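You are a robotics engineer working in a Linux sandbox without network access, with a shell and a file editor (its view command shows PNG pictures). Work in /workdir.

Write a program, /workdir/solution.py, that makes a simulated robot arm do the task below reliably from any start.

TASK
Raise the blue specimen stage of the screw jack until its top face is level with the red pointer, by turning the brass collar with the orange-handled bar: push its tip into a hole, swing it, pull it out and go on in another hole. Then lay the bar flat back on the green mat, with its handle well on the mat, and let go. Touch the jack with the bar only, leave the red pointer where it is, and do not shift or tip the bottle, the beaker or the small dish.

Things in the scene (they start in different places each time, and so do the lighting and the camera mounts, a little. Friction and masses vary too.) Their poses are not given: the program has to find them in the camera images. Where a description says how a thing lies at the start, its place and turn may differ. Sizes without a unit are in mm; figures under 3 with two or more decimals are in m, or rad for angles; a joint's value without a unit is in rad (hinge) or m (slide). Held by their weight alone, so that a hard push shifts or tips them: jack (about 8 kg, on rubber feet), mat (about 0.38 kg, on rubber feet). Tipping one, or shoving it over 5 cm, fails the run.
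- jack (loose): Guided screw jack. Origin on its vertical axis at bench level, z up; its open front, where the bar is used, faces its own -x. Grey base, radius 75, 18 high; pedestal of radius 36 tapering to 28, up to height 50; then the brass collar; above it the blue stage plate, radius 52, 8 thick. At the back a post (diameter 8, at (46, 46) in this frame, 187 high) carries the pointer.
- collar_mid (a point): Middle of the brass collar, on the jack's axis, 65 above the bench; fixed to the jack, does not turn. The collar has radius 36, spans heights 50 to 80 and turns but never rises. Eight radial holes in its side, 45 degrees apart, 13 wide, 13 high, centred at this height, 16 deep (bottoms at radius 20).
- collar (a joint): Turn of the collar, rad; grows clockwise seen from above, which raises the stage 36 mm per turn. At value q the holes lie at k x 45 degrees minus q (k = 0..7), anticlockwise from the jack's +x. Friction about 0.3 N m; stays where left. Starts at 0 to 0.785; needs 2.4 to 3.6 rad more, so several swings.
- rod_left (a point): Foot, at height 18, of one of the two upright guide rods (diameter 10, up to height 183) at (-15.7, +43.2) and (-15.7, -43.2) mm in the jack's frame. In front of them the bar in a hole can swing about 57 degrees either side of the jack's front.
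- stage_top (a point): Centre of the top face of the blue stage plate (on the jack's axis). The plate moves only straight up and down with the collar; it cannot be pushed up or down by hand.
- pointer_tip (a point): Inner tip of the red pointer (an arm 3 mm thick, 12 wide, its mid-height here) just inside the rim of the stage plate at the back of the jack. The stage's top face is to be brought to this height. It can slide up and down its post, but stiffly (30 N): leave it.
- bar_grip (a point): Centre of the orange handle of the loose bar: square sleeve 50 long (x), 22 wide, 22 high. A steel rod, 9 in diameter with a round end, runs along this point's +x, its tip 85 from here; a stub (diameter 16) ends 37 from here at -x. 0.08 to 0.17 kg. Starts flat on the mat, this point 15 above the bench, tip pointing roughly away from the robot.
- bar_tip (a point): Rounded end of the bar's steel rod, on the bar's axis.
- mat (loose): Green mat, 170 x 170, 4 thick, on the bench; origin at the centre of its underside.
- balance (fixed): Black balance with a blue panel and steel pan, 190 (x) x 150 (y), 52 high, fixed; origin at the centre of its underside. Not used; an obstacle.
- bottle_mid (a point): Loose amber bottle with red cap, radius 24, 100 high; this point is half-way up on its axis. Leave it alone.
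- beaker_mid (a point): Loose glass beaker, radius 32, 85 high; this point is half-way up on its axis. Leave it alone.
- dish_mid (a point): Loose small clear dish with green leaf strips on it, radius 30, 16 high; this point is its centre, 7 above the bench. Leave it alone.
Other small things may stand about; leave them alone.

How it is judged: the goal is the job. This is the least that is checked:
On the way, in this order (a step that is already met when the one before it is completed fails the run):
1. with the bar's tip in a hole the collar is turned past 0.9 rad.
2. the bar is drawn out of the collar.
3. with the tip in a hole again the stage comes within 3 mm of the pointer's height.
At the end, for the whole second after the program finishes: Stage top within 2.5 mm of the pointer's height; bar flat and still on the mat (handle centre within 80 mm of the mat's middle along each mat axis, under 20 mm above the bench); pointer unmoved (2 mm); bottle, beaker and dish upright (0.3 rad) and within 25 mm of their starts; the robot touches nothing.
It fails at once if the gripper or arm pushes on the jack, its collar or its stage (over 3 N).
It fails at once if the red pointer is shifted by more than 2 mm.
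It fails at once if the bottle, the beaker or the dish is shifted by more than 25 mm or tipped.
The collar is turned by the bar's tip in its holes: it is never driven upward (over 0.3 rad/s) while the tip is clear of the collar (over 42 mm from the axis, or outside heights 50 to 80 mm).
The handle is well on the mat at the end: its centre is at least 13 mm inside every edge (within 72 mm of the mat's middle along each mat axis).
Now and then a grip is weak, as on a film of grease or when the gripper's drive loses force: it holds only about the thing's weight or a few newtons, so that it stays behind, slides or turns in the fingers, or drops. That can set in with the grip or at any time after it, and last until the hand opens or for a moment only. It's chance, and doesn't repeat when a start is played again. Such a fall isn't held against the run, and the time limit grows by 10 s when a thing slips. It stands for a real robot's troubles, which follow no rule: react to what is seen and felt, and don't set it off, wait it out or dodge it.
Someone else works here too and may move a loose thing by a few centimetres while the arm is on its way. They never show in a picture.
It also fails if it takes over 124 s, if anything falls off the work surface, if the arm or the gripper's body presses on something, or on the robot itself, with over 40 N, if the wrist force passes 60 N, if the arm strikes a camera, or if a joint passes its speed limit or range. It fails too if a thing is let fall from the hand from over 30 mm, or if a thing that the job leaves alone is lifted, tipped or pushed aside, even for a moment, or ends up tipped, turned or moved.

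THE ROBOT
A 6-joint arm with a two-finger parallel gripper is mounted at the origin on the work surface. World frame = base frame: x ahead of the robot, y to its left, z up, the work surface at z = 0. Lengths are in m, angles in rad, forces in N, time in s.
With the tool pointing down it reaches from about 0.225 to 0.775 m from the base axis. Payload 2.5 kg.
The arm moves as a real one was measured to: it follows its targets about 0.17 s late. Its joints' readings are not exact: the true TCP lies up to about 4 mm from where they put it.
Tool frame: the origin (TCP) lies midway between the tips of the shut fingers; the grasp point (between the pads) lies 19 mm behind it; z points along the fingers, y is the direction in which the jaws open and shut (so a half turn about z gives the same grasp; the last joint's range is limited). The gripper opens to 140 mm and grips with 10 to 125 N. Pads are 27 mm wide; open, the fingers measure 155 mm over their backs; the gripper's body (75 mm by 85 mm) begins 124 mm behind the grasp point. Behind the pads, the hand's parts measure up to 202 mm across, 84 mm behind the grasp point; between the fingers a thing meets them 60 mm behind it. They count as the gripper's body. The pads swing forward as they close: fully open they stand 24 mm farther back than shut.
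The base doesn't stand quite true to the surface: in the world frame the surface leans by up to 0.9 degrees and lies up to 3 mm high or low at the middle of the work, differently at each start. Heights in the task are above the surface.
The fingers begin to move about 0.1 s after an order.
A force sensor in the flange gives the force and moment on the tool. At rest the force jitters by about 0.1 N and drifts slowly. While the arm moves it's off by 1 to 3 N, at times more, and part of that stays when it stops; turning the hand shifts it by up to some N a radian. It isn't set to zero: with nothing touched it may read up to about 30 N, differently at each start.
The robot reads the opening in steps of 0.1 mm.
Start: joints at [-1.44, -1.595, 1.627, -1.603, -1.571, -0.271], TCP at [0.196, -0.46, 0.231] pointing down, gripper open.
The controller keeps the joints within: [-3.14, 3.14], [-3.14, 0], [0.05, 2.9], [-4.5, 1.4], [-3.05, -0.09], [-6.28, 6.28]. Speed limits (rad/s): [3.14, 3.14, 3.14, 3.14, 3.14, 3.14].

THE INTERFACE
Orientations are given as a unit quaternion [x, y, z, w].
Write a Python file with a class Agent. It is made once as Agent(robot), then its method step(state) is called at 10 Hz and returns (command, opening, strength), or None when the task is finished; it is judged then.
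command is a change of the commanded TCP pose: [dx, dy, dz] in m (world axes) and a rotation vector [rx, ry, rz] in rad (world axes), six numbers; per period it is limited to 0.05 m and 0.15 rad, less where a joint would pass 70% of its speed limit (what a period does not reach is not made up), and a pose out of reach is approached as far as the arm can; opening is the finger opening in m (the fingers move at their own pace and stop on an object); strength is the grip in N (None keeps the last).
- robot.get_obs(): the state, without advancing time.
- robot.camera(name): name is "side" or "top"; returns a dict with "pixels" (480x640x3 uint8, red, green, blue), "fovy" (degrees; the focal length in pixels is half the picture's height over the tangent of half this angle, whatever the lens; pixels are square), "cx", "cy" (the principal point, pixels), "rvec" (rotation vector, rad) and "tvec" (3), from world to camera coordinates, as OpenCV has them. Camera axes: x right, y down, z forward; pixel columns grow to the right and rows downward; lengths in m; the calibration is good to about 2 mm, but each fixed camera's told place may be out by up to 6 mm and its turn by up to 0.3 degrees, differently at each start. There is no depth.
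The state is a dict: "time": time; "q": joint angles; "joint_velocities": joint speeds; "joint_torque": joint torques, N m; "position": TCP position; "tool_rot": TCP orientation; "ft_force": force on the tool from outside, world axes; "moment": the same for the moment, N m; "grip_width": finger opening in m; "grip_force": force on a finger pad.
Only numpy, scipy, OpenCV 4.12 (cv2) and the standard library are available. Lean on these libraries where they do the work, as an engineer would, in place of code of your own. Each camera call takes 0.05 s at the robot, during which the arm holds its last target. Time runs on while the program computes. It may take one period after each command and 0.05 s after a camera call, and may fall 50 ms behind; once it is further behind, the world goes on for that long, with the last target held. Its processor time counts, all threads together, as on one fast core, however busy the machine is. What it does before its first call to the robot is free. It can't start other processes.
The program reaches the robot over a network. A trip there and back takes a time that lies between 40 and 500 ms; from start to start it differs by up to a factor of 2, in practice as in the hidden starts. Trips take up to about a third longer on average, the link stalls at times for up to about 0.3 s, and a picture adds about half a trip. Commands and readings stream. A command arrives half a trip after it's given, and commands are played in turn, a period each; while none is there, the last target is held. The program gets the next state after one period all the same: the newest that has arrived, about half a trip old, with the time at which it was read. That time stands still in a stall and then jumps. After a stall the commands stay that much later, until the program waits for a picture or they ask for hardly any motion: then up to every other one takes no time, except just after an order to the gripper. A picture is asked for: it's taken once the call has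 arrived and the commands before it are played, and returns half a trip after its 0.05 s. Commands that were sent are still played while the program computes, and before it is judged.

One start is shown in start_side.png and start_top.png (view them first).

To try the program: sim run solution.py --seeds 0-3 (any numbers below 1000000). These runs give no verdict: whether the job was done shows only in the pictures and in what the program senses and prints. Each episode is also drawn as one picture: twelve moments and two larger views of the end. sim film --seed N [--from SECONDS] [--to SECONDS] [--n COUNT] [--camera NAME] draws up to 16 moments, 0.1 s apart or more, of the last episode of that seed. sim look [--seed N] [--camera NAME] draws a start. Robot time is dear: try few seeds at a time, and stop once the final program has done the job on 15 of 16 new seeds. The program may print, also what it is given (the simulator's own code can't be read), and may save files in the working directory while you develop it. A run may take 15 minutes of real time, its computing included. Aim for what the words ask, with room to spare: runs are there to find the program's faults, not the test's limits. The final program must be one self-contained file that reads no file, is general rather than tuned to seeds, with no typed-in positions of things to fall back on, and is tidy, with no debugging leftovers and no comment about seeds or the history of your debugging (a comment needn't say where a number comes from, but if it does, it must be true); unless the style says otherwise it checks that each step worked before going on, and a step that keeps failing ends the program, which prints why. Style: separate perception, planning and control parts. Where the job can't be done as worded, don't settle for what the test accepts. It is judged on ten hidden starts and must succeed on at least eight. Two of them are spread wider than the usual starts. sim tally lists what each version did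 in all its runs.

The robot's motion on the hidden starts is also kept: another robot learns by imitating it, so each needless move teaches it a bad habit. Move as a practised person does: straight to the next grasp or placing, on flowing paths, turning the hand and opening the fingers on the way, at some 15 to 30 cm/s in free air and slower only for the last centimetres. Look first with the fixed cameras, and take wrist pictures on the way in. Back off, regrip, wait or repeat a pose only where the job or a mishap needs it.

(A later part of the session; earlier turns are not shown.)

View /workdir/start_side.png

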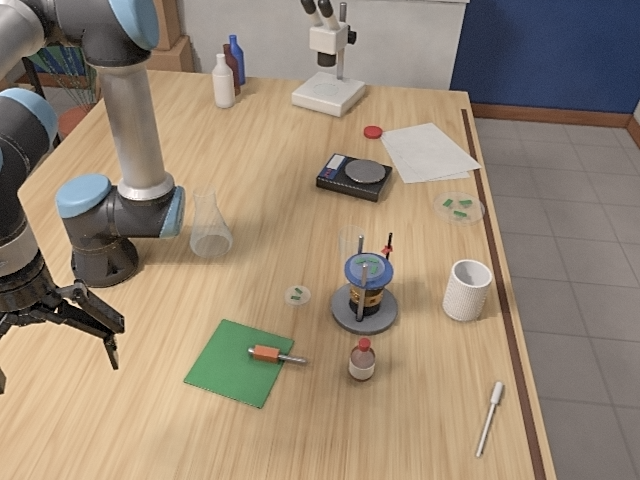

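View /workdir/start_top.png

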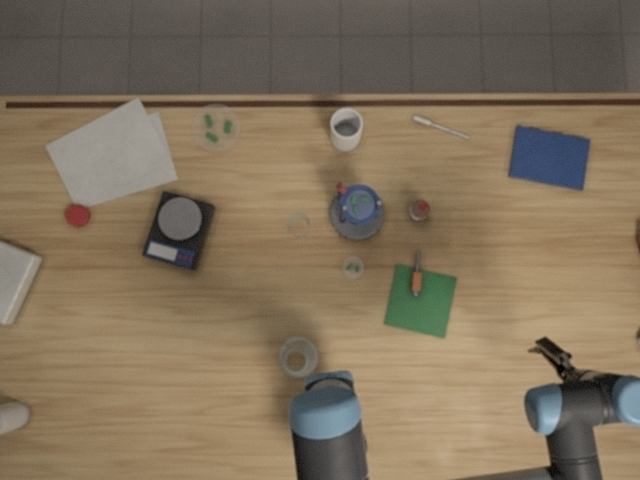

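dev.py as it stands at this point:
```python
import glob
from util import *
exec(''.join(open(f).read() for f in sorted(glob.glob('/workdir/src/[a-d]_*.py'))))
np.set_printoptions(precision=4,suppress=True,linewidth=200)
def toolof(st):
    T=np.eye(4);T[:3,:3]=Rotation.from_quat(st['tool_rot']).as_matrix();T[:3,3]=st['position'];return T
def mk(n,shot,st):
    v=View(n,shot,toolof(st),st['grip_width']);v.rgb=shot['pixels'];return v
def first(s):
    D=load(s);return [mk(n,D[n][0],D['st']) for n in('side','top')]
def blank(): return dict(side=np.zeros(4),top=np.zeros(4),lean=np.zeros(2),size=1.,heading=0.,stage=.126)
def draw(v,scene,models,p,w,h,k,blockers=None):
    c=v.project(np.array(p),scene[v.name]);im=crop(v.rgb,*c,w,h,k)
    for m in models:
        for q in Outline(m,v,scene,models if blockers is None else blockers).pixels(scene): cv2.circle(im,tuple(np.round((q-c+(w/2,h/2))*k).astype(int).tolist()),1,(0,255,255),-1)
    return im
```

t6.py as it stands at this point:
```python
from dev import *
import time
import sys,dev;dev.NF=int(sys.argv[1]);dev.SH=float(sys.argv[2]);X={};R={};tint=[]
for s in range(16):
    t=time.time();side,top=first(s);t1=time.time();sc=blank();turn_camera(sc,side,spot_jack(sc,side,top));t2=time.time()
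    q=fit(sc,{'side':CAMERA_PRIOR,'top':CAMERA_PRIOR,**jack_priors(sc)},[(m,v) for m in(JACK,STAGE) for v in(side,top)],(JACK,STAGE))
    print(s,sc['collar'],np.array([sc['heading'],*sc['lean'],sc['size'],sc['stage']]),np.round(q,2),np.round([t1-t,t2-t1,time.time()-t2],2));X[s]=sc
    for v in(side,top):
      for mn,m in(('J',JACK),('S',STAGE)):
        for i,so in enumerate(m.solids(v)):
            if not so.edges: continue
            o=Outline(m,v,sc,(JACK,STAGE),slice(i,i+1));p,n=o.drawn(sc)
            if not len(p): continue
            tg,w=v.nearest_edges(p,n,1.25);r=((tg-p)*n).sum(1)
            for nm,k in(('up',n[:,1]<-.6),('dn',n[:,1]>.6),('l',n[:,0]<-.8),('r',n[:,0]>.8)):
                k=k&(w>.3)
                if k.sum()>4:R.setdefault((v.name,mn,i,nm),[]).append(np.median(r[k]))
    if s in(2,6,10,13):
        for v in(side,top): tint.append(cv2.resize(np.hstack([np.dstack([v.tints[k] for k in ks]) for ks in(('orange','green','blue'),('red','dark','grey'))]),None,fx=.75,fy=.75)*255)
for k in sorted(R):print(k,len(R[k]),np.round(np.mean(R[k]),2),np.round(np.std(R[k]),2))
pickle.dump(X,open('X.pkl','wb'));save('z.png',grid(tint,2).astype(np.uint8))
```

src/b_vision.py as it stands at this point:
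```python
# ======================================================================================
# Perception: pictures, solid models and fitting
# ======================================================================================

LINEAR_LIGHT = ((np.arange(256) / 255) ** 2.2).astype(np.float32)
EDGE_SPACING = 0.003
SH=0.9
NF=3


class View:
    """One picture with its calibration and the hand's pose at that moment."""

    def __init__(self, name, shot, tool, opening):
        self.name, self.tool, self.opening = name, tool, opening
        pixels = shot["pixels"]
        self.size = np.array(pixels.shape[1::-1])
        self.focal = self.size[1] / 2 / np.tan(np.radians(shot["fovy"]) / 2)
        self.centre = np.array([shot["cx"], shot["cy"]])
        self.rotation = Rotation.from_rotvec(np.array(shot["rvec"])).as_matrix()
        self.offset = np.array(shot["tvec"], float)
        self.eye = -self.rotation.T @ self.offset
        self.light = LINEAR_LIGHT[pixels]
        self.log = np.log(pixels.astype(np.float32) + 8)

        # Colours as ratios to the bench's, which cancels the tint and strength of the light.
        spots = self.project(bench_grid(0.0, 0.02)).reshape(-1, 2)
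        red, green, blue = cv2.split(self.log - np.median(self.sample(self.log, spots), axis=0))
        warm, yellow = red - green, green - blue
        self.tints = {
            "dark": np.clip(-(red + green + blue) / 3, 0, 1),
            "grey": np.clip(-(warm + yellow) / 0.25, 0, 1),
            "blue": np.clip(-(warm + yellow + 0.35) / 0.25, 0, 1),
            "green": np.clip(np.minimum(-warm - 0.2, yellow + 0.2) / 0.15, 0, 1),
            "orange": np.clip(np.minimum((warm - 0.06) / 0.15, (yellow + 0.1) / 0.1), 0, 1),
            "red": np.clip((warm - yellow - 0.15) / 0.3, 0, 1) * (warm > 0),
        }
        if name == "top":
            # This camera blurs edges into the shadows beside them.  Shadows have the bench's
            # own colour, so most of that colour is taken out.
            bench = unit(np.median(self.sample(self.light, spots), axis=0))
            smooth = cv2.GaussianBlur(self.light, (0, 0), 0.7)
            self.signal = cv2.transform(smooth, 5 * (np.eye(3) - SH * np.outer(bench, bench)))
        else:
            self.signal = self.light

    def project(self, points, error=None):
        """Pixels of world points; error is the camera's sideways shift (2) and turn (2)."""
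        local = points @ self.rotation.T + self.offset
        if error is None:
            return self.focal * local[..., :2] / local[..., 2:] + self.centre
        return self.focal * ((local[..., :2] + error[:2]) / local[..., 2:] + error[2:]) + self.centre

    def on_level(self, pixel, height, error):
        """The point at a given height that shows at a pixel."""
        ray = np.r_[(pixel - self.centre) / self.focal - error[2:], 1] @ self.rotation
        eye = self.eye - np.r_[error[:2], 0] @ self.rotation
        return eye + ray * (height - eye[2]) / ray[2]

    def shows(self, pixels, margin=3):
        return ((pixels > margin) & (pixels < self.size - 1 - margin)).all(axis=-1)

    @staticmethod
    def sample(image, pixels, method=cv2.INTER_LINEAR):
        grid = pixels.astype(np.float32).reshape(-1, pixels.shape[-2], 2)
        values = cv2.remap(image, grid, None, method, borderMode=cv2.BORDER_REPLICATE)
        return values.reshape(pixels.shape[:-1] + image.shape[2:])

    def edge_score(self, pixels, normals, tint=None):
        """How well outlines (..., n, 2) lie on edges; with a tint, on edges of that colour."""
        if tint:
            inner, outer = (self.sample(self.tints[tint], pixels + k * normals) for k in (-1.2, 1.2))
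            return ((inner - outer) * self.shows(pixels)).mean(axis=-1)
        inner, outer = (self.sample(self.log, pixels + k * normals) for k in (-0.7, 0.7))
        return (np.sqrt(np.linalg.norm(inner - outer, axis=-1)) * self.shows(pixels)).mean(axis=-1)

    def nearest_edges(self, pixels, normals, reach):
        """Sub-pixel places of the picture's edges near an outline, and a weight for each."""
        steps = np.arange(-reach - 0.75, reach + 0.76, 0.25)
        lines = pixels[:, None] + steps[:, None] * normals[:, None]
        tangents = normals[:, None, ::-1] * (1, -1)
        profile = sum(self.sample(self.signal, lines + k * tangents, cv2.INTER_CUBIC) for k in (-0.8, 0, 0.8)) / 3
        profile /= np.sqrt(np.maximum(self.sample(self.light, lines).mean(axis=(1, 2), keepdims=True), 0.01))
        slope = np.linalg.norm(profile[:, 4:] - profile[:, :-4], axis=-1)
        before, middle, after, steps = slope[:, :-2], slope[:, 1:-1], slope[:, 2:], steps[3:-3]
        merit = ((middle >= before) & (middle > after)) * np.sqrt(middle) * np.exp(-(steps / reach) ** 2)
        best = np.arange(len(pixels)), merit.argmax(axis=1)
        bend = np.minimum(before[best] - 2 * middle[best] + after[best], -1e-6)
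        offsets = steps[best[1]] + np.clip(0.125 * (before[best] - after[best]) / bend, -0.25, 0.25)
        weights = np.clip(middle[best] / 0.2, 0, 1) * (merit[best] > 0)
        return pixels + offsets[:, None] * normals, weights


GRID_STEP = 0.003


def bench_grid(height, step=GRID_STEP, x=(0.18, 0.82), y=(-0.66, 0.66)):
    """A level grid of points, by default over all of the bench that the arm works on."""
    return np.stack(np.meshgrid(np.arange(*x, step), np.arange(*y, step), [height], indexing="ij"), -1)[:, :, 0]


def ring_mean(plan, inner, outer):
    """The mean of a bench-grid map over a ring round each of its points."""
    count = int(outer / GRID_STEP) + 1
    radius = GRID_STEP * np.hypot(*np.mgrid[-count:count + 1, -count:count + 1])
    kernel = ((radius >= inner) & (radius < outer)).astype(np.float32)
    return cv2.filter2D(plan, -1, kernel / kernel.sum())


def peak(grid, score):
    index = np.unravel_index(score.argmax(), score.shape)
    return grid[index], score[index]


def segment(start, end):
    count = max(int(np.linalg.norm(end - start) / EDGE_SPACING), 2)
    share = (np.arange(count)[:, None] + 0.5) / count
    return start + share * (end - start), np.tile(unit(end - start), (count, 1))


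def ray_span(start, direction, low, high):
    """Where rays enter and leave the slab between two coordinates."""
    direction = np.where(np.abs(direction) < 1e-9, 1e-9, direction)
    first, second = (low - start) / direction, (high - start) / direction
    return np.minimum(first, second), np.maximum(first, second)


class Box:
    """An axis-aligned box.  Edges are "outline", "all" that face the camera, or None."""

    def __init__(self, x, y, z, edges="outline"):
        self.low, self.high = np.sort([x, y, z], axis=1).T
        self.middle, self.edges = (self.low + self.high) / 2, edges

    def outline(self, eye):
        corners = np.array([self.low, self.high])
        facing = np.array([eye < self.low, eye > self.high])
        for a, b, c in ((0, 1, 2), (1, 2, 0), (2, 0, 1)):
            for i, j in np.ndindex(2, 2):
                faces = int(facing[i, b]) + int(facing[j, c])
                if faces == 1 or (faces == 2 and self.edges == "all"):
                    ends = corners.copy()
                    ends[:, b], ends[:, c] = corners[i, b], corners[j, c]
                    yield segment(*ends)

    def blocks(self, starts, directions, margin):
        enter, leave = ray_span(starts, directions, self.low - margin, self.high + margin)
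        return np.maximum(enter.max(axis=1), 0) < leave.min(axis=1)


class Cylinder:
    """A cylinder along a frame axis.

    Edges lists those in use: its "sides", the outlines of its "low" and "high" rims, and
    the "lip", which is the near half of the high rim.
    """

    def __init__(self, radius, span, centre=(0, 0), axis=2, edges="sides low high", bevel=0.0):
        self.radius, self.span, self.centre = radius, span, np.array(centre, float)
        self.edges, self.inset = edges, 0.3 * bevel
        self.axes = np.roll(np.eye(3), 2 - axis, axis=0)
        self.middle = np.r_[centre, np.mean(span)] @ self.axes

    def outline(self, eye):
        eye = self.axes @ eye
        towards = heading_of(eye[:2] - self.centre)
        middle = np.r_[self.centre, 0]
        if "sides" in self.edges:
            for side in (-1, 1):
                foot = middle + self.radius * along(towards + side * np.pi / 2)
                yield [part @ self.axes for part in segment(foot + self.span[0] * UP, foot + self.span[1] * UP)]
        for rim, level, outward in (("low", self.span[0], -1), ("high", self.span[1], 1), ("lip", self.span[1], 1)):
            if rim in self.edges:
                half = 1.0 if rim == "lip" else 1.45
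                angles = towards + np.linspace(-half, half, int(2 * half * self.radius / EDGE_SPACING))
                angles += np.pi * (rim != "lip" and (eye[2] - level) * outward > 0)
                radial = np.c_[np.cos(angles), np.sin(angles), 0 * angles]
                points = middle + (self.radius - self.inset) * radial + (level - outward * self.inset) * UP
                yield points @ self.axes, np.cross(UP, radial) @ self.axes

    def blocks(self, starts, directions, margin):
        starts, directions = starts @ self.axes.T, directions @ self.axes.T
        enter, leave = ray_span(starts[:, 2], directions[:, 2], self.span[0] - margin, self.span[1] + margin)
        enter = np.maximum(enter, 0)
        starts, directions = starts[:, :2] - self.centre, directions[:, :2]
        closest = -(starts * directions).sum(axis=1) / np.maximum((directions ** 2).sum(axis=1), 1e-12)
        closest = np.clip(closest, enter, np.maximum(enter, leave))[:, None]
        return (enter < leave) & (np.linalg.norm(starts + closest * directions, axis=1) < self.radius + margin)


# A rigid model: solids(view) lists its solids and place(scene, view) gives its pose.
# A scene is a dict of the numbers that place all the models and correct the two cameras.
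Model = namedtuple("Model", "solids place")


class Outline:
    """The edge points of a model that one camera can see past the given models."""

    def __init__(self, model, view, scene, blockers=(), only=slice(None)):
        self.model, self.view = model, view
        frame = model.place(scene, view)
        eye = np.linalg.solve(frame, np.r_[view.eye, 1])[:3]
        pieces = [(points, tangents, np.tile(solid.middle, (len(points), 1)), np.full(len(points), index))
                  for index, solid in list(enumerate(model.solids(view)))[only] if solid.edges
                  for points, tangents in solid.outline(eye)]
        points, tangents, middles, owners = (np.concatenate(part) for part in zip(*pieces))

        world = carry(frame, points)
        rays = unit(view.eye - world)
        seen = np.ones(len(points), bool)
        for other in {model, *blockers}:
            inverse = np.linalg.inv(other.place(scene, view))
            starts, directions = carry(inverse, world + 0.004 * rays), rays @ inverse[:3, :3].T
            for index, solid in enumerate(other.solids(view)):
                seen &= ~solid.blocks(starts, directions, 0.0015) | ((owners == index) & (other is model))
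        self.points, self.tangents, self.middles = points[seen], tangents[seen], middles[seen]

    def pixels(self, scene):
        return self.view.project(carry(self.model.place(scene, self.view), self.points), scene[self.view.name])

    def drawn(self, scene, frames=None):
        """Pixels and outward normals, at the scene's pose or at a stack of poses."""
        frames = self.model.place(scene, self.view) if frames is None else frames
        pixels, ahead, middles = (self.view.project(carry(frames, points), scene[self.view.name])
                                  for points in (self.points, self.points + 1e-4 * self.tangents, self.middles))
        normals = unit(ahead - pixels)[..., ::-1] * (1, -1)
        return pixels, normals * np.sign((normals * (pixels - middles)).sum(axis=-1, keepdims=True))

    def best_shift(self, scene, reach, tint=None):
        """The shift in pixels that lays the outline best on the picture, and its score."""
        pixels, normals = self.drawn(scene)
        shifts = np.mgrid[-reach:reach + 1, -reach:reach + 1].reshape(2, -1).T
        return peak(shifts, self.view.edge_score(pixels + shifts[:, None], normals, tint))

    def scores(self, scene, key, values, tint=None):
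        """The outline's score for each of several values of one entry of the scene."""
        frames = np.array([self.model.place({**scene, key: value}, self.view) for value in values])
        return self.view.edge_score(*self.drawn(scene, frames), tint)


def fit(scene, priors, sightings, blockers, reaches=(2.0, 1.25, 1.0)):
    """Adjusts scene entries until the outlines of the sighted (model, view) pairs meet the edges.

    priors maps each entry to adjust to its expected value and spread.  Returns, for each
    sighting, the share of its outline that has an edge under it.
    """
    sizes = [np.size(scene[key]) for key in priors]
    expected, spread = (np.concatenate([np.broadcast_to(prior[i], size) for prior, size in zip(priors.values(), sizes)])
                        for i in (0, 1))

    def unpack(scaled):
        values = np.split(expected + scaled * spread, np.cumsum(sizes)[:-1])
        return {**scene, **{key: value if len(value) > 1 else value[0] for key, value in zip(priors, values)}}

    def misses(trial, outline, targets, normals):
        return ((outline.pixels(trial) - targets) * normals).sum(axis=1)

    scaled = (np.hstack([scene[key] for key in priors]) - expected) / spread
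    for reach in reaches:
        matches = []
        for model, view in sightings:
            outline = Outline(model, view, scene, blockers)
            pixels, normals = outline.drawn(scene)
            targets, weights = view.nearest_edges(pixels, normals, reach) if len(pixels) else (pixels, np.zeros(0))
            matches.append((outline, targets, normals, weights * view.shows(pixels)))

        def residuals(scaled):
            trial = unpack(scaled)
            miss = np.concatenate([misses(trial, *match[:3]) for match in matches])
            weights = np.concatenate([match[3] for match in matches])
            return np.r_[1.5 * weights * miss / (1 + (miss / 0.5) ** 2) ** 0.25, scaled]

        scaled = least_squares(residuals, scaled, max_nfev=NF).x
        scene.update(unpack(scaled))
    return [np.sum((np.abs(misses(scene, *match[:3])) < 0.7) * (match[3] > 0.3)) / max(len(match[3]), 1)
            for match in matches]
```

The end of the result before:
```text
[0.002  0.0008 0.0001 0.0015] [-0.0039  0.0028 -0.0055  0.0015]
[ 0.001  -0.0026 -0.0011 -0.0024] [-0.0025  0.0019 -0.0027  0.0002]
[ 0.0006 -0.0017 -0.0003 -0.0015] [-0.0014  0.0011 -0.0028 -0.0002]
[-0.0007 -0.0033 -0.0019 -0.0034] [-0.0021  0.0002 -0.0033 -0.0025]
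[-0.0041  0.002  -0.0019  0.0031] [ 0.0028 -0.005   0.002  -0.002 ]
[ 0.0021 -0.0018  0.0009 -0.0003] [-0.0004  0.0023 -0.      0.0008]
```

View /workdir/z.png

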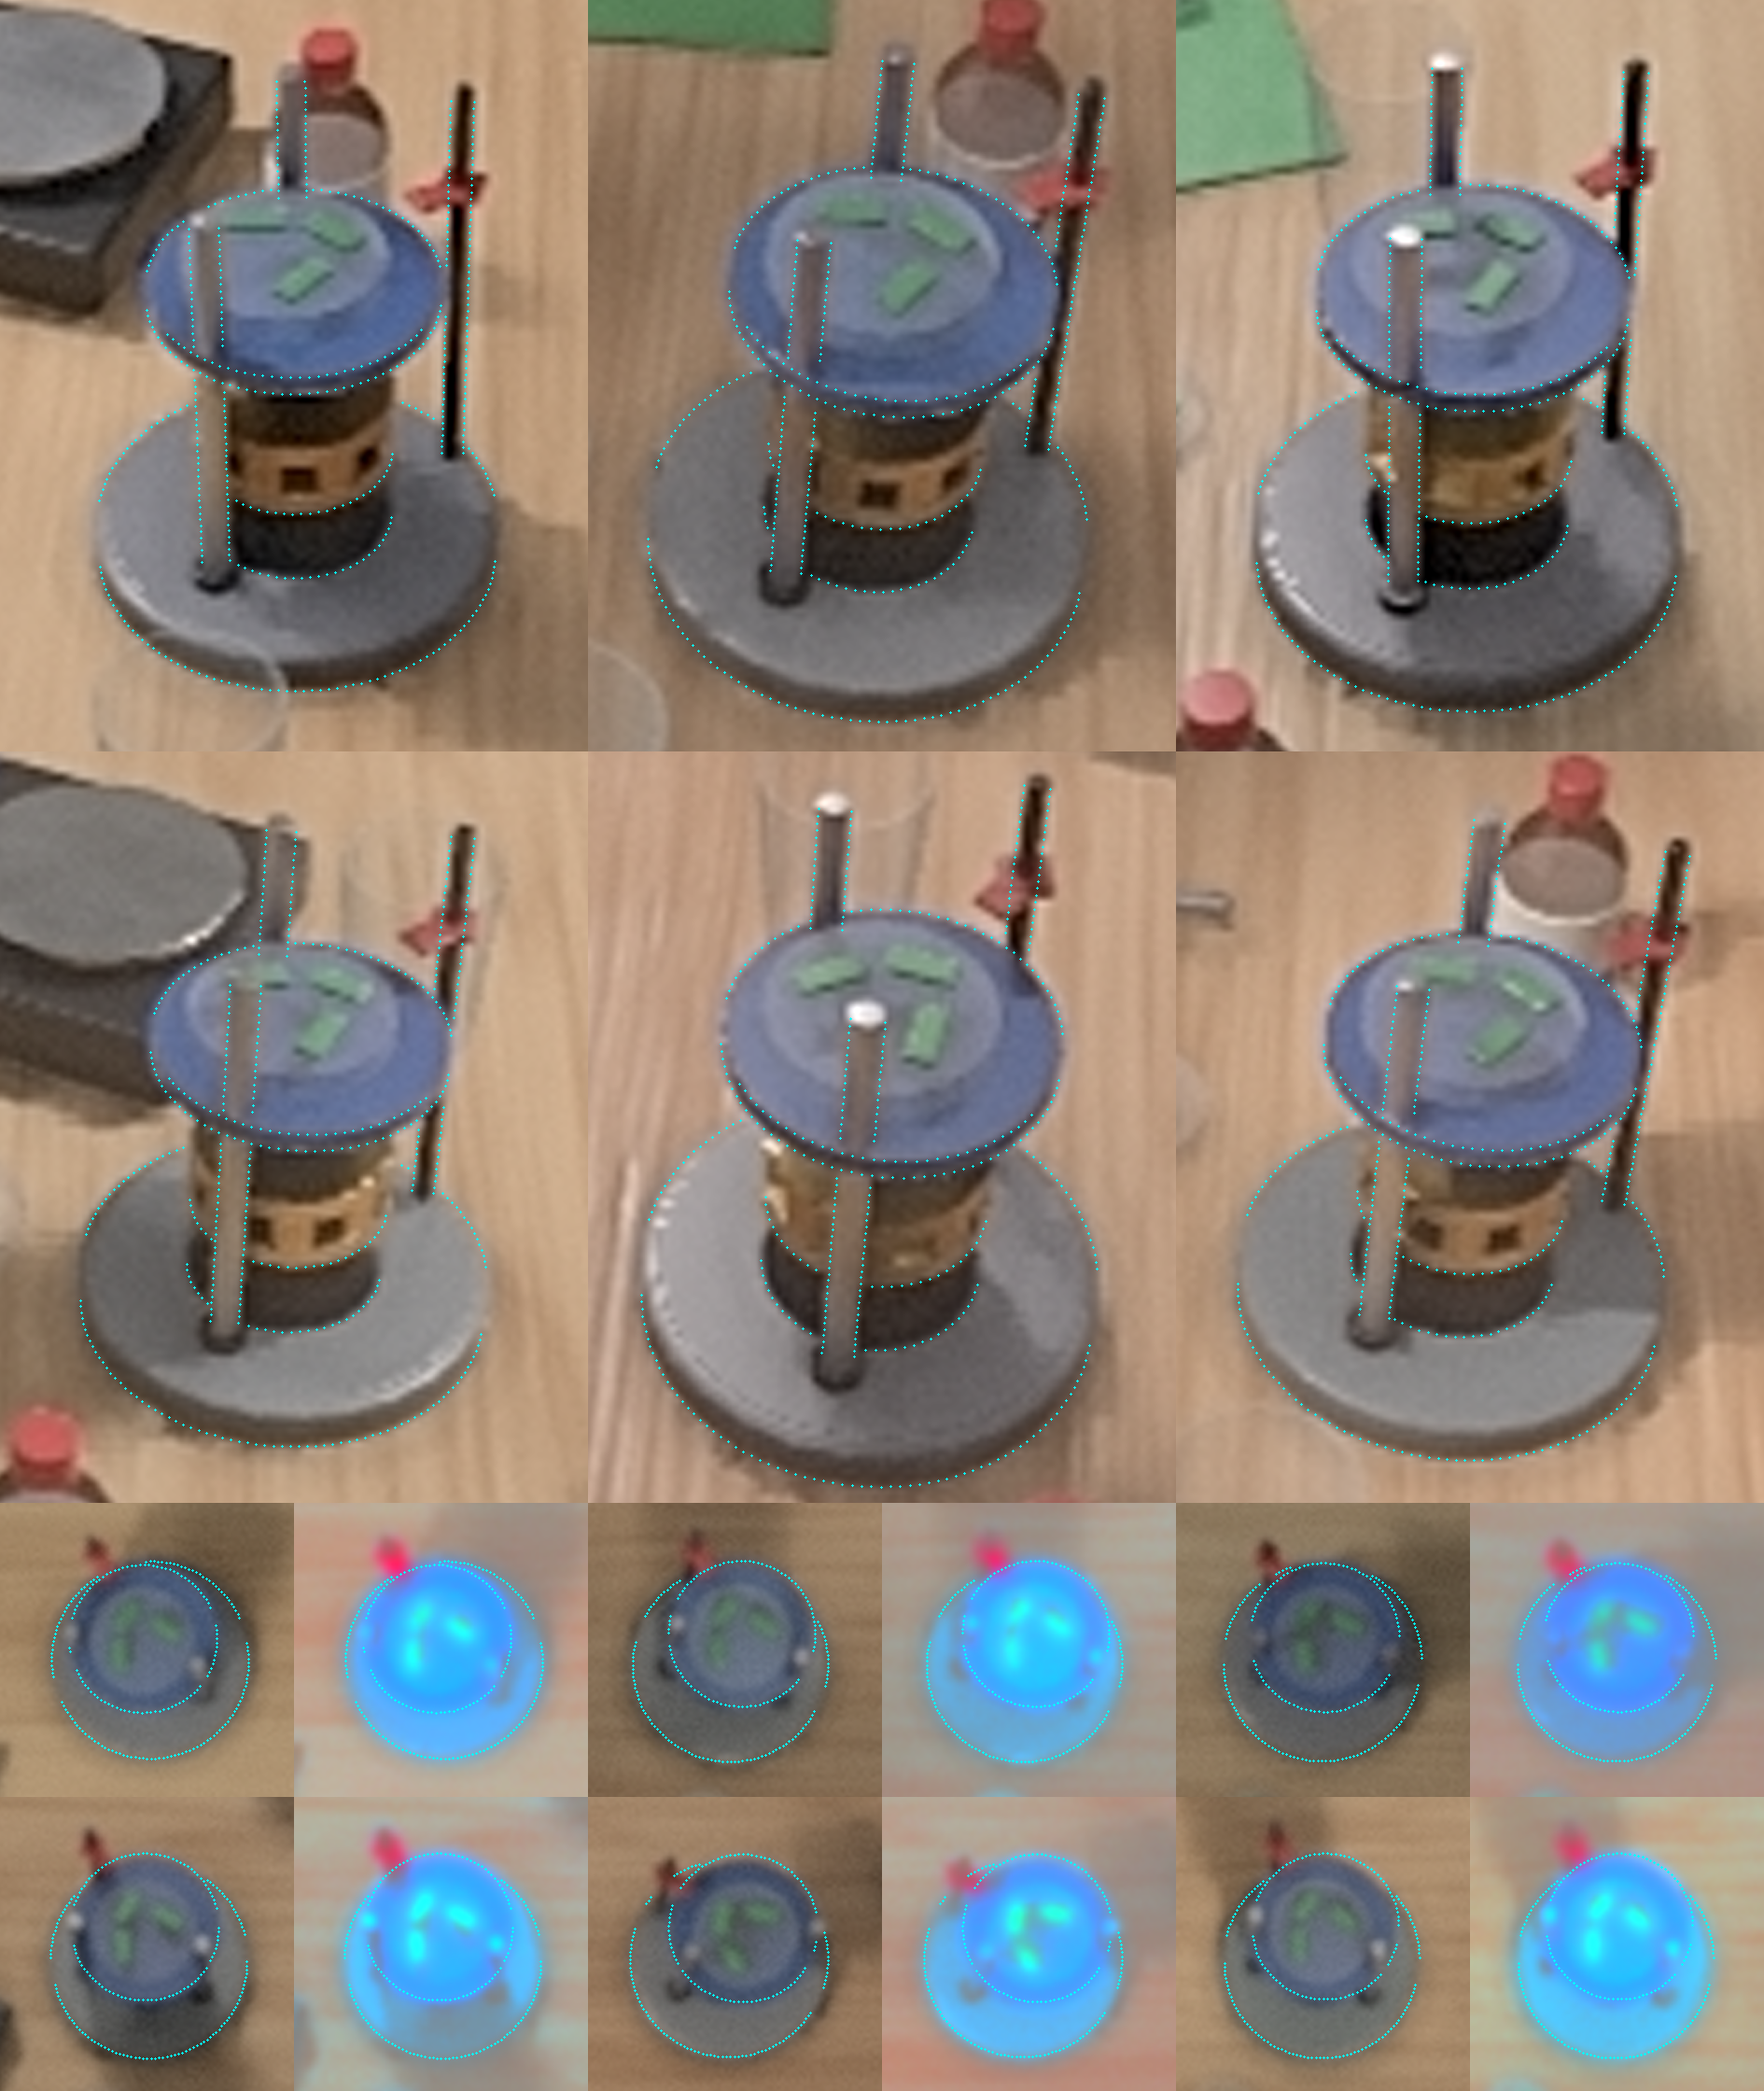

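```bash
cd /workdir; python3 - <<'E'
s=open('src/b_vision.py').read()
s=s.replace("directions, 0.0015)","directions, margin)").replace("        seen = np.ones(len(points), bool)\n","        seen = np.ones(len(points), bool)\n        lead, margin = (0.004, 0.0015) if view.name == \"side\" else (0.012, 0.006)\n").replace("world + 0.004 * rays","world + lead * rays")
open('src/b_vision.py','w').write(s)
E
cat > t8.py <<'E'
from dev import *
X=pickle.load(open('X.pkl','rb'));a=[]
for s in range(16):
    side,top=first(s);o=[]
    for d in(-.06,-.03,0,.03,.06):
        sc=dict(X[s]);sc['heading']+=d
        fit(sc,{'side':CAMERA_PRIOR,'top':CAMERA_PRIOR,**jack_priors(sc)},[(m,v) for m in(JACK,STAGE) for v in(side,top)],(JACK,STAGE));o.append(sc['heading'])
    print(s,np.round(o,3))
    if s<12:
        sc=X[s];F=jack_frame(sc);rows=[]
        for c,zs in(((-.0157,.0432),(.14,.2)),((-.0157,-.0432),(.02,.2)),((.046,.046),(.02,.2))):
            z=np.linspace(*zs,int((zs[1]-zs[0])*1200))[::-1];p=side.project(carry(F,np.c_[c[0]+0*z,c[1]+0*z,z]),sc['side'])
            im=side.sample(side.rgb,p[:,None]+np.linspace(-7.5,7.5,151)[:,None]*(1,0),cv2.INTER_CUBIC);im[::4,75]=(0,255,0);rows+=[im,im[:4]*0]
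        a.append(np.vstack(rows))
save('z.png',grid(a,12))
E
python3 t8.py
```

View /workdir/z.png

```text
0 [-0.292 -0.292 -0.292 -0.292 -0.292]
1 [-0.288 -0.288 -0.288 -0.288 -0.288]
2 [-0.253 -0.252 -0.252 -0.251 -0.251]
3 [0.05 0.05 0.05 0.05 0.05]
4 [-0.254 -0.254 -0.254 -0.254 -0.254]
5 [-0.136 -0.136 -0.136 -0.136 -0.136]
6 [-0.08 -0.08 -0.08 -0.08 -0.08]
7 [-0.164 -0.163 -0.163 -0.163 -0.163]
8 [0.233 0.233 0.233 0.233 0.233]
9 [0.17 0.17 0.17 0.17 0.17]
10 [-0.217 -0.217 -0.217 -0.217 -0.217]
11 [-0.282 -0.281 -0.281 -0.281 -0.281]
12 [-0.25  -0.248 -0.247 -0.246 -0.245]
13 [-0.153 -0.153 -0.153 -0.152 -0.153]
14 [0.22  0.219 0.22  0.22  0.22 ]
15 [-0.275 -0.275 -0.275 -0.275 -0.274]
```

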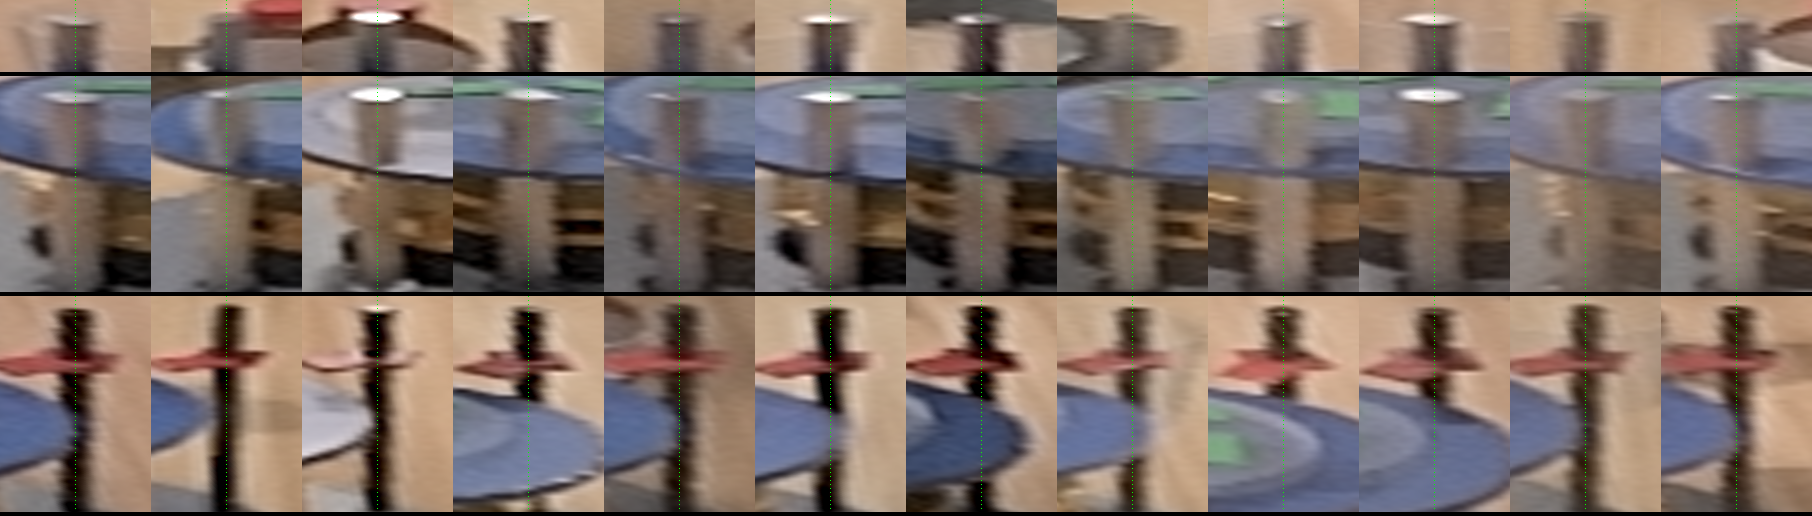

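```bash
cd /workdir; sed -i 's/reaches=(2.0, 1.25, 1.0)/reaches=(2.0, 1.5, 1.25, 1.0)/' src/b_vision.py; python3 t6.py 3 .9 >/dev/null; cat > t9.py <<'E'
from dev import *
import dev
from scipy.optimize import minimize
X=pickle.load(open('X.pkl','rb'));V=[first(s)[0] for s in range(16)];hs=np.arange(.135,.158,.0004)
def setp(p):
    dev.POINTER_SOLIDS[:]=[Box((p[0]*1e-3,.065-p[1]*1e-3),(-.006,.006),(-.0015,.0015)),Box((.065-p[1]*1e-3,.065+p[2]*1e-3),(-p[3]*1e-3,p[3]*1e-3),(-p[4]*1e-3,p[5]*1e-3))]
def ev(p):
    setp(p);S=[];H=[]
    for s in range(16):
        sc=dict(X[s],pointer=.145);o=Outline(POINTER,V[s],sc,(JACK,));k=o.scores(sc,'pointer',hs);S.append(k.max());H.append(hs[k.argmax()])
    return np.mean(S),np.array(H)
p=np.array([46,8,8,8,1.5,1.5])
for it in range(2):
  for i in range(6):
    c=[(ev(p+np.eye(6)[i]*d)[0],d) for d in(-2,-1,0,1,2) if i<4 or p[i]+d>0];p[i]+=max(c)[1]
  print(p,ev(p))
H=ev(p)[1];a=[];b=[]
for s in range(16):
    sc=dict(X[s],pointer=H[s]);F=POINTER.place(sc,None)
    a.append(draw(V[s],sc,(POINTER,),carry(F,np.array([[.06,0,0]]))[0],22,18,14,(JACK,)))
    g=np.stack(np.meshgrid(np.arange(.03,.09,.0002),np.arange(.025,-.025,-.0002),[.0015]),-1)[:,:,0]
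    b.append(V[s].sample(V[s].rgb,V[s].project(carry(F,g),sc['side']),cv2.INTER_CUBIC))
for k in([0,1,4,11,15],[3,8,9,14]):
    m=np.mean([b[i] for i in k],0).astype(np.uint8);m[::25,::25]=255;a.append(cv2.resize(m,(308,252)))
save('z.png',grid(a,6));print((H-[X[s]['stage'] for s in range(16)])/LEAD)
E
python3 t9.py
```

View /workdir/z.png

```text
[48.   7.   6.   7.   3.5  0.5] (np.float32(0.7672568), array([0.135 , 0.145 , 0.1454, 0.1446, 0.1442, 0.1438, 0.1454, 0.1446, 0.1446, 0.145 , 0.145 , 0.1574, 0.135 , 0.1454, 0.1354, 0.135 ]))
[47.   6.   4.   7.   2.5  0.5] (np.float32(0.7960136), array([0.145 , 0.135 , 0.1458, 0.1446, 0.1434, 0.1458, 0.1462, 0.1458, 0.1454, 0.1454, 0.1446, 0.1574, 0.1378, 0.1458, 0.1362, 0.135 ]))
[2.7766 0.9904 2.801  3.0065 2.3486 3.429  2.6222 3.2135 2.8901 2.7407 2.7415 5.2371 1.3751 3.1239 1.037  1.1783]
```

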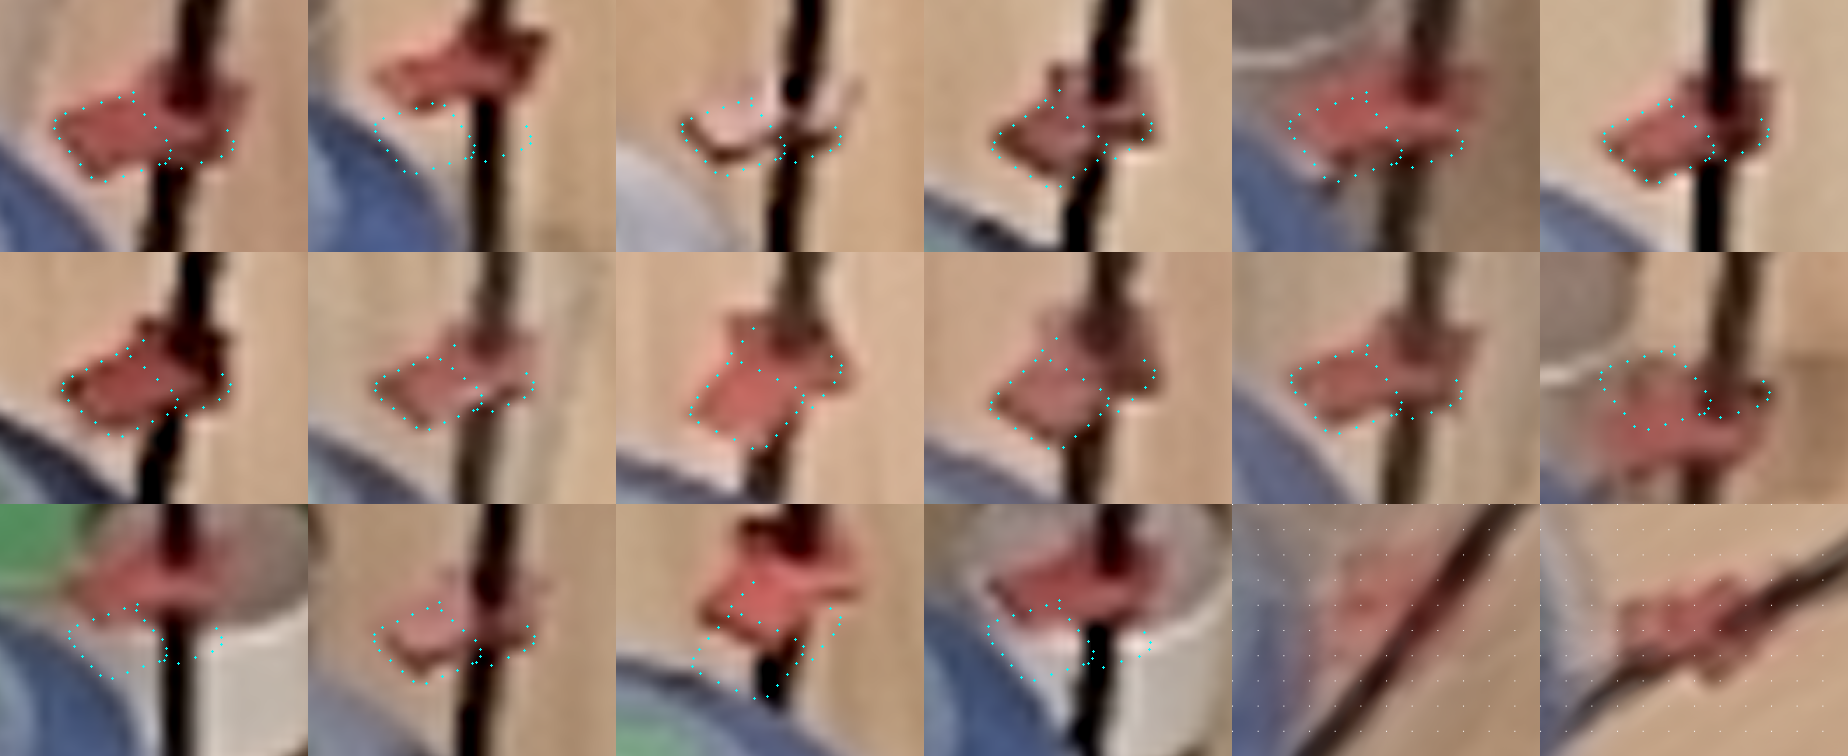

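```bash
cd /workdir; cat > t9.py <<'E'
from dev import *
import dev
X=pickle.load(open('X.pkl','rb'));V=[first(s)[0] for s in range(16)];hs=np.arange(.135,.158,.0005)
CL=[0];CLAMP=Model(lambda v:CL,lambda sc,v:raised(jack_frame(sc),sc['pointer']))
def setp(p):
    dev.POINTER_SOLIDS[:]=[Box((p[0]*1e-3,.065),(-.006,.006),(-.0015,.0015))]
    CL[:]=[Box((.046-p[1]*1e-3,.046+p[1]*1e-3),(.046-p[1]*1e-3,.046+p[1]*1e-3),(-p[2]*1e-3,p[3]*1e-3))]
def ev(p,both=True):
    setp(p);S=[];H=[]
    for s in range(16):
        sc=dict(X[s],pointer=.145);O=[Outline(m,V[s],sc,(JACK,POINTER,CLAMP)) for m in(POINTER,CLAMP)[:1+both]]
        h=hs[sum(o.scores(sc,'pointer',hs,'red') for o in O).argmax()];sc['pointer']=h
        q=fit(sc,{'pointer':(h,.003)},[(m,V[s]) for m in(POINTER,CLAMP)[:1+both]],(JACK,POINTER,CLAMP),(1.25,1,1));r=[]
        for o in O:
            px,n=o.drawn(sc);t,w=V[s].nearest_edges(px,n,1.25);r+=list(np.minimum(abs(((t-px)*n).sum(1))[w>.3],.8))
        S.append(np.mean(r));H.append((h,sc['pointer']))
    return -np.mean(S),np.array(H)*1e3
p=np.array([47,7,1.5,1.5])
for it in range(2):
  for i in range(4):
    c=[(ev(p+np.eye(4)[i]*d)[0],d) for d in(-1,-.5,0,.5,1)];p[i]+=max(c)[1]
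  print(p,ev(p)[0])
print(ev(p,False)[1].T.round(1));H=ev(p)[1];print(H.T.round(1));H=H[:,1]*1e-3;a=[];b=[]
for s in range(16):
    sc=dict(X[s],pointer=H[s]);F=POINTER.place(sc,None)
    a.append(draw(V[s],sc,(POINTER,CLAMP),carry(F,np.array([[.06,0,0]]))[0],22,18,14,(JACK,POINTER,CLAMP)))
save('z.png',grid(a,6));print((H-[X[s]['stage'] for s in range(16)])/LEAD)
E
python3 t9.py
cat > t10.py <<'E'
from dev import *
X=pickle.load(open('X.pkl','rb'));a=[]
def hole_scores(scene,side,blockers,values):
    frame=jack_frame(scene);eye=np.linalg.solve(frame,np.r_[side.eye,1])[:3]
    ang=heading_of(eye)+np.radians(np.arange(-66,66.1,1.5));rad=np.c_[np.cos(ang),np.sin(ang),0*ang]
    zs=np.array([.055,.0565,.062,.065,.068,.074,.0755])
    P=carry(frame,(COLLAR_RADIUS*rad+zs[:,None,None]*UP).reshape(-1,3))
    ok=np.ones(len(P),bool);rays=unit(side.eye-P)
    inv=np.linalg.inv(frame)
    for so in jack_solids(side)[3:]: ok&=~so.blocks(carry(inv,P),rays@inv[:3,:3].T,.002)
    ok=ok.reshape(7,-1).all(0)*np.cos(ang-heading_of(eye))
    I=side.sample(side.log,side.project(P,scene['side'])).mean(-1).reshape(7,-1)
    band=I[2:5].mean(0);lo=I[:2].mean(0);hi=I[5:].mean(0)
    out=[]
    d=np.abs(wrap(ang+values[:,None],HOLE_PITCH));inside=np.clip((.185-d)/.06+.5,0,1)
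    for F in((lo+hi)/2-band, -band, np.minimum(lo,hi)-band):
        u=ang-ang.mean();A=np.c_[np.ones_like(u),u,u*u]*ok[:,None];Pj=np.eye(len(u))-A@np.linalg.pinv(A)
        f=Pj@(F*ok);T=(inside*ok)@Pj
        out.append(unit(T)@unit(f))
    return out,I,ok
vals=np.arange(0,HOLE_PITCH,.01)
for s in range(16):
    v=first(s)[0];sc=X[s];o,I,ok=hole_scores(sc,v,(),vals)
    print(s,'q_h %.2f'%((sc['stage']-.1265)/LEAD),' '.join('%.2f(%.2f)'%(vals[k.argmax()],k.max()) for k in o))
E
python3 t10.py
```

View /workdir/z.png

```text
[46.   8.   1.5  2. ] -0.2752260801681887
[46.  8.  1.  2.] -0.27204918445779475
[[146.5 147.  147.  147.  146.  146.5 147.  148.  147.5 148.5 146.  149.  148.5 148.  147.5 144.5]
 [145.7 146.7 146.9 146.6 147.5 145.5 147.  146.7 146.3 147.  146.  148.8 148.4 148.  146.8 144.6]]
[[146.5 147.  147.  146.  145.5 146.  146.5 146.5 146.  147.  146.  148.  148.5 147.  146.  144. ]
 [145.6 147.  146.9 146.  147.4 145.4 146.6 146.6 146.3 146.8 146.  148.  148.7 148.  146.7 144.7]]
[2.883  3.0794 2.9868 3.2554 3.0539 3.3592 2.6853 3.3521 3.0434 2.9869 2.9853 3.595  3.269  3.5079 2.8616 2.8649]
0 q_h 0.45 0.63(0.92) 0.65(0.84) 0.63(0.92)
1 q_h 0.49 0.42(0.94) 0.41(0.95) 0.42(0.92)
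2 q_h 0.57 0.02(0.75) 0.04(0.68) 0.02(0.78)
3 q_h 0.15 0.11(0.88) 0.11(0.87) 0.11(0.88)
4 q_h 0.60 0.48(0.95) 0.48(0.95) 0.48(0.95)
5 q_h -0.06 0.73(0.26) 0.10(0.38) 0.72(0.23)
6 q_h 0.82 0.78(0.84) 0.01(0.86) 0.78(0.82)
7 q_h 0.16 0.25(0.93) 0.25(0.91) 0.25(0.93)
8 q_h 0.41 0.50(0.71) 0.50(0.82) 0.50(0.70)
9 q_h 0.56 0.10(0.24) 0.08(0.34) 0.10(0.28)
10 q_h 0.42 0.39(0.97) 0.39(0.94) 0.39(0.96)
11 q_h 0.16 0.11(0.88) 0.11(0.94) 0.11(0.88)
12 q_h 0.60 0.72(0.60) 0.28(0.83) 0.74(0.78)
13 q_h 0.24 0.05(0.64) 0.05(0.64) 0.05(0.63)
14 q_h 0.66 0.48(0.41) 0.48(0.65) 0.48(0.22)
15 q_h 0.31 0.43(0.86) 0.43(0.78) 0.43(0.79)
```

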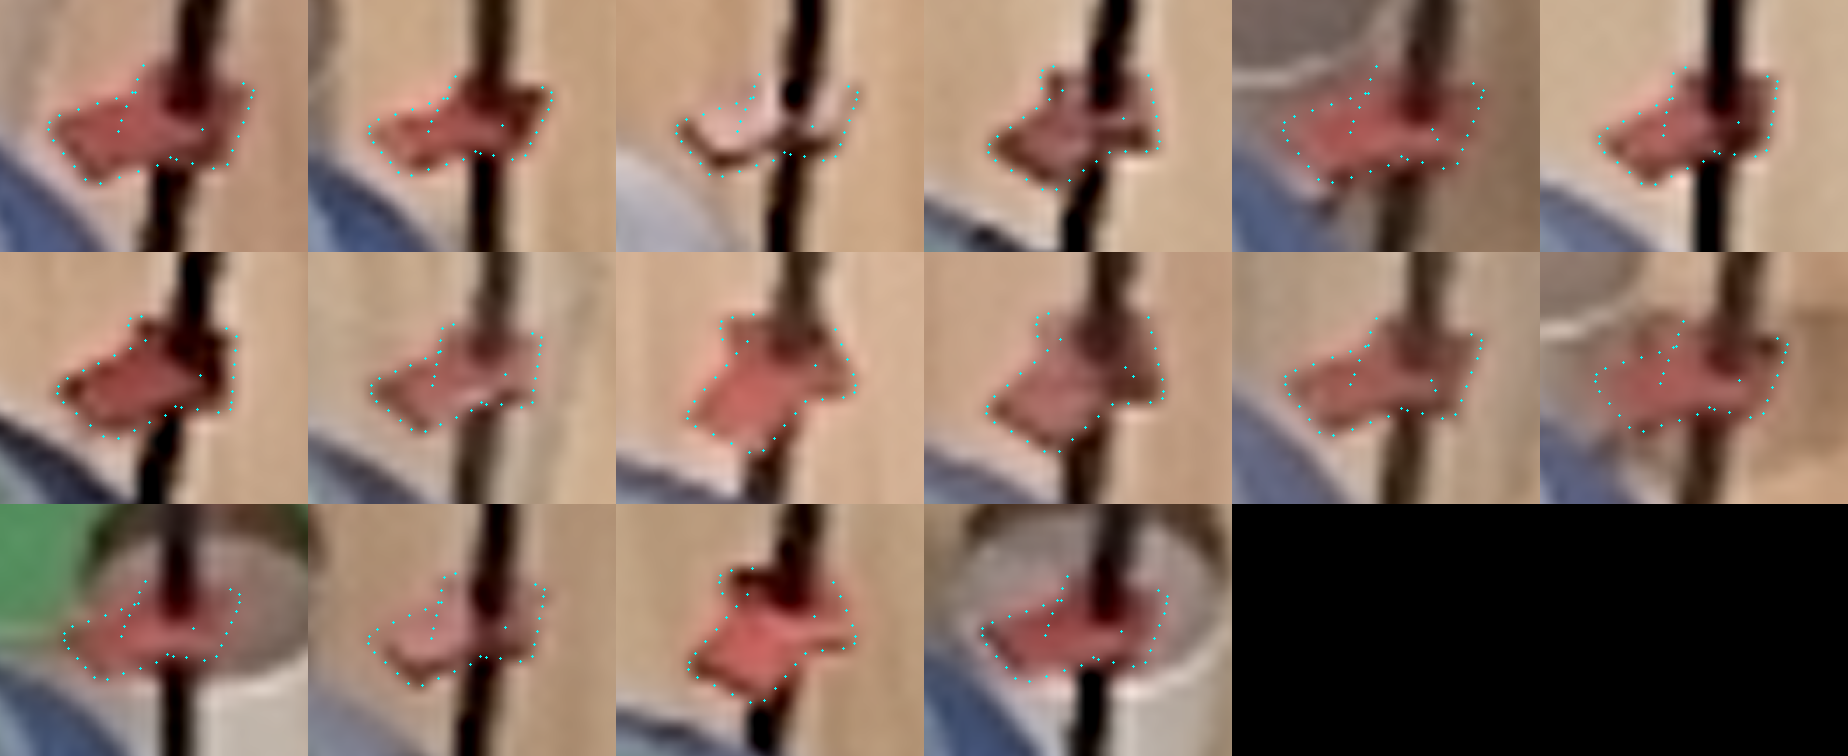

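```bash
cd /workdir; cat > t10.py <<'E'
from dev import *
X=pickle.load(open('X.pkl','rb'));a=[]
def unwrap(scene,side):
    frame=jack_frame(scene);eye=np.linalg.solve(frame,np.r_[side.eye,1])[:3]
    ang=heading_of(eye)+np.radians(np.arange(-66,66.1,1.5));rad=np.c_[np.cos(ang),np.sin(ang),0*ang]
    zs=np.arange(.053,.0781,.001)
    P=carry(frame,(COLLAR_RADIUS*rad+zs[:,None,None]*UP).reshape(-1,3))
    ok=np.ones(len(P),bool);rays=unit(side.eye-P)
    inv=np.linalg.inv(frame)
    for so in jack_solids(side)[3:]: ok&=~so.blocks(carry(inv,P),rays@inv[:3,:3].T,.0025)
    ok=ok.reshape(len(zs),-1).all(0)*np.cos(ang-heading_of(eye))
    return ang,side.sample(side.log,side.project(P,scene['side']),cv2.INTER_CUBIC).mean(-1).reshape(len(zs),-1),ok
vals=np.arange(0,HOLE_PITCH,.01)
for s in range(16):
    v=first(s)[0];sc=X[s];ang,I,ok=unwrap(sc,v)
    band=I[9:17].mean(0);lo=I[1:4].mean(0);hi=I[21:24].mean(0)
    d=np.abs(wrap(ang+vals[:,None],HOLE_PITCH));inside=np.clip((.185-d)/.06+.5,0,1);out=[]
    gx=np.abs(np.gradient(I[8:18],axis=1)).mean(0)
    for F,T in(((lo+hi)/2-band,inside),(np.sqrt(np.abs((lo+hi)/2-I[9:17]).mean(0)),inside),(np.abs(I[14:17].mean(0)-hi),inside),(np.sqrt(gx),np.exp(-((d-.175)/.06)**2)),(np.sqrt(np.abs(np.gradient(I,axis=0))[16:21].mean(0)),inside)):
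        u=ang-ang.mean();A=np.c_[np.ones_like(u),u]*ok[:,None];Pj=np.eye(len(u))-A@np.linalg.pinv(A)
        out.append(unit((T*ok)@Pj)@unit(Pj@(F*ok)))
    qh=(sc['stage']-.1265)/LEAD
    print(s,'q_h %.2f'%qh,' '.join('%.2f(%.2f)'%(vals[k.argmax()],k.max()) for k in out))
    J=(I-np.median(I[:,ok>0]))/max(I[:,ok>0].std(),.05)*45+128;J[:,ok==0]=0
    im=cv2.cvtColor(cv2.resize(np.clip(J[::-1],0,255).astype(np.uint8),None,fx=5,fy=5,interpolation=cv2.INTER_CUBIC),8)
    for k in range(8):
        x=int((wrap(k*HOLE_PITCH-qh-ang.mean())/np.radians(1.5)+44.5)*5);cv2.line(im,(x,0),(x,12),(255,0,0),2)
    cv2.putText(im,str(s),(0,20),0,.7,(0,255,0));a.append(np.pad(im,((0,10),(0,10),(0,0))))
save('z.png',grid(a,4))
E
python3 t10.py
```

View /workdir/z.png

```text
0 q_h 0.45 0.63(0.93) 0.64(0.94) 0.63(0.96) 0.64(0.65) 0.64(0.93)
1 q_h 0.49 0.42(0.93) 0.42(0.96) 0.42(0.91) 0.40(0.85) 0.42(0.93)
2 q_h 0.57 0.03(0.70) 0.39(0.57) 0.42(0.71) 0.44(0.41) 0.44(0.70)
3 q_h 0.15 0.11(0.85) 0.09(0.90) 0.11(0.80) 0.09(0.50) 0.11(0.84)
4 q_h 0.60 0.48(0.93) 0.48(0.96) 0.48(0.92) 0.48(0.78) 0.49(0.91)
5 q_h -0.06 0.07(0.31) 0.06(0.77) 0.07(0.68) 0.03(0.42) 0.09(0.76)
6 q_h 0.82 0.00(0.80) 0.01(0.87) 0.78(0.82) 0.01(0.73) 0.01(0.85)
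7 q_h 0.16 0.25(0.88) 0.25(0.91) 0.25(0.88) 0.25(0.74) 0.25(0.89)
8 q_h 0.41 0.51(0.68) 0.51(0.74) 0.50(0.69) 0.49(0.63) 0.50(0.62)
9 q_h 0.56 0.08(0.27) 0.56(0.65) 0.45(0.49) 0.59(0.33) 0.58(0.54)
10 q_h 0.42 0.40(0.95) 0.40(0.96) 0.42(0.93) 0.41(0.84) 0.44(0.93)
11 q_h 0.16 0.12(0.84) 0.12(0.87) 0.11(0.81) 0.12(0.82) 0.12(0.86)
12 q_h 0.60 0.73(0.39) 0.36(0.53) 0.55(0.50) 0.31(0.68) 0.57(0.17)
13 q_h 0.24 0.03(0.58) 0.03(0.78) 0.03(0.66) 0.04(0.65) 0.02(0.73)
14 q_h 0.66 0.48(0.49) 0.50(0.87) 0.49(0.76) 0.49(0.58) 0.49(0.88)
15 q_h 0.31 0.45(0.84) 0.45(0.88) 0.46(0.85) 0.45(0.70) 0.46(0.80)
```

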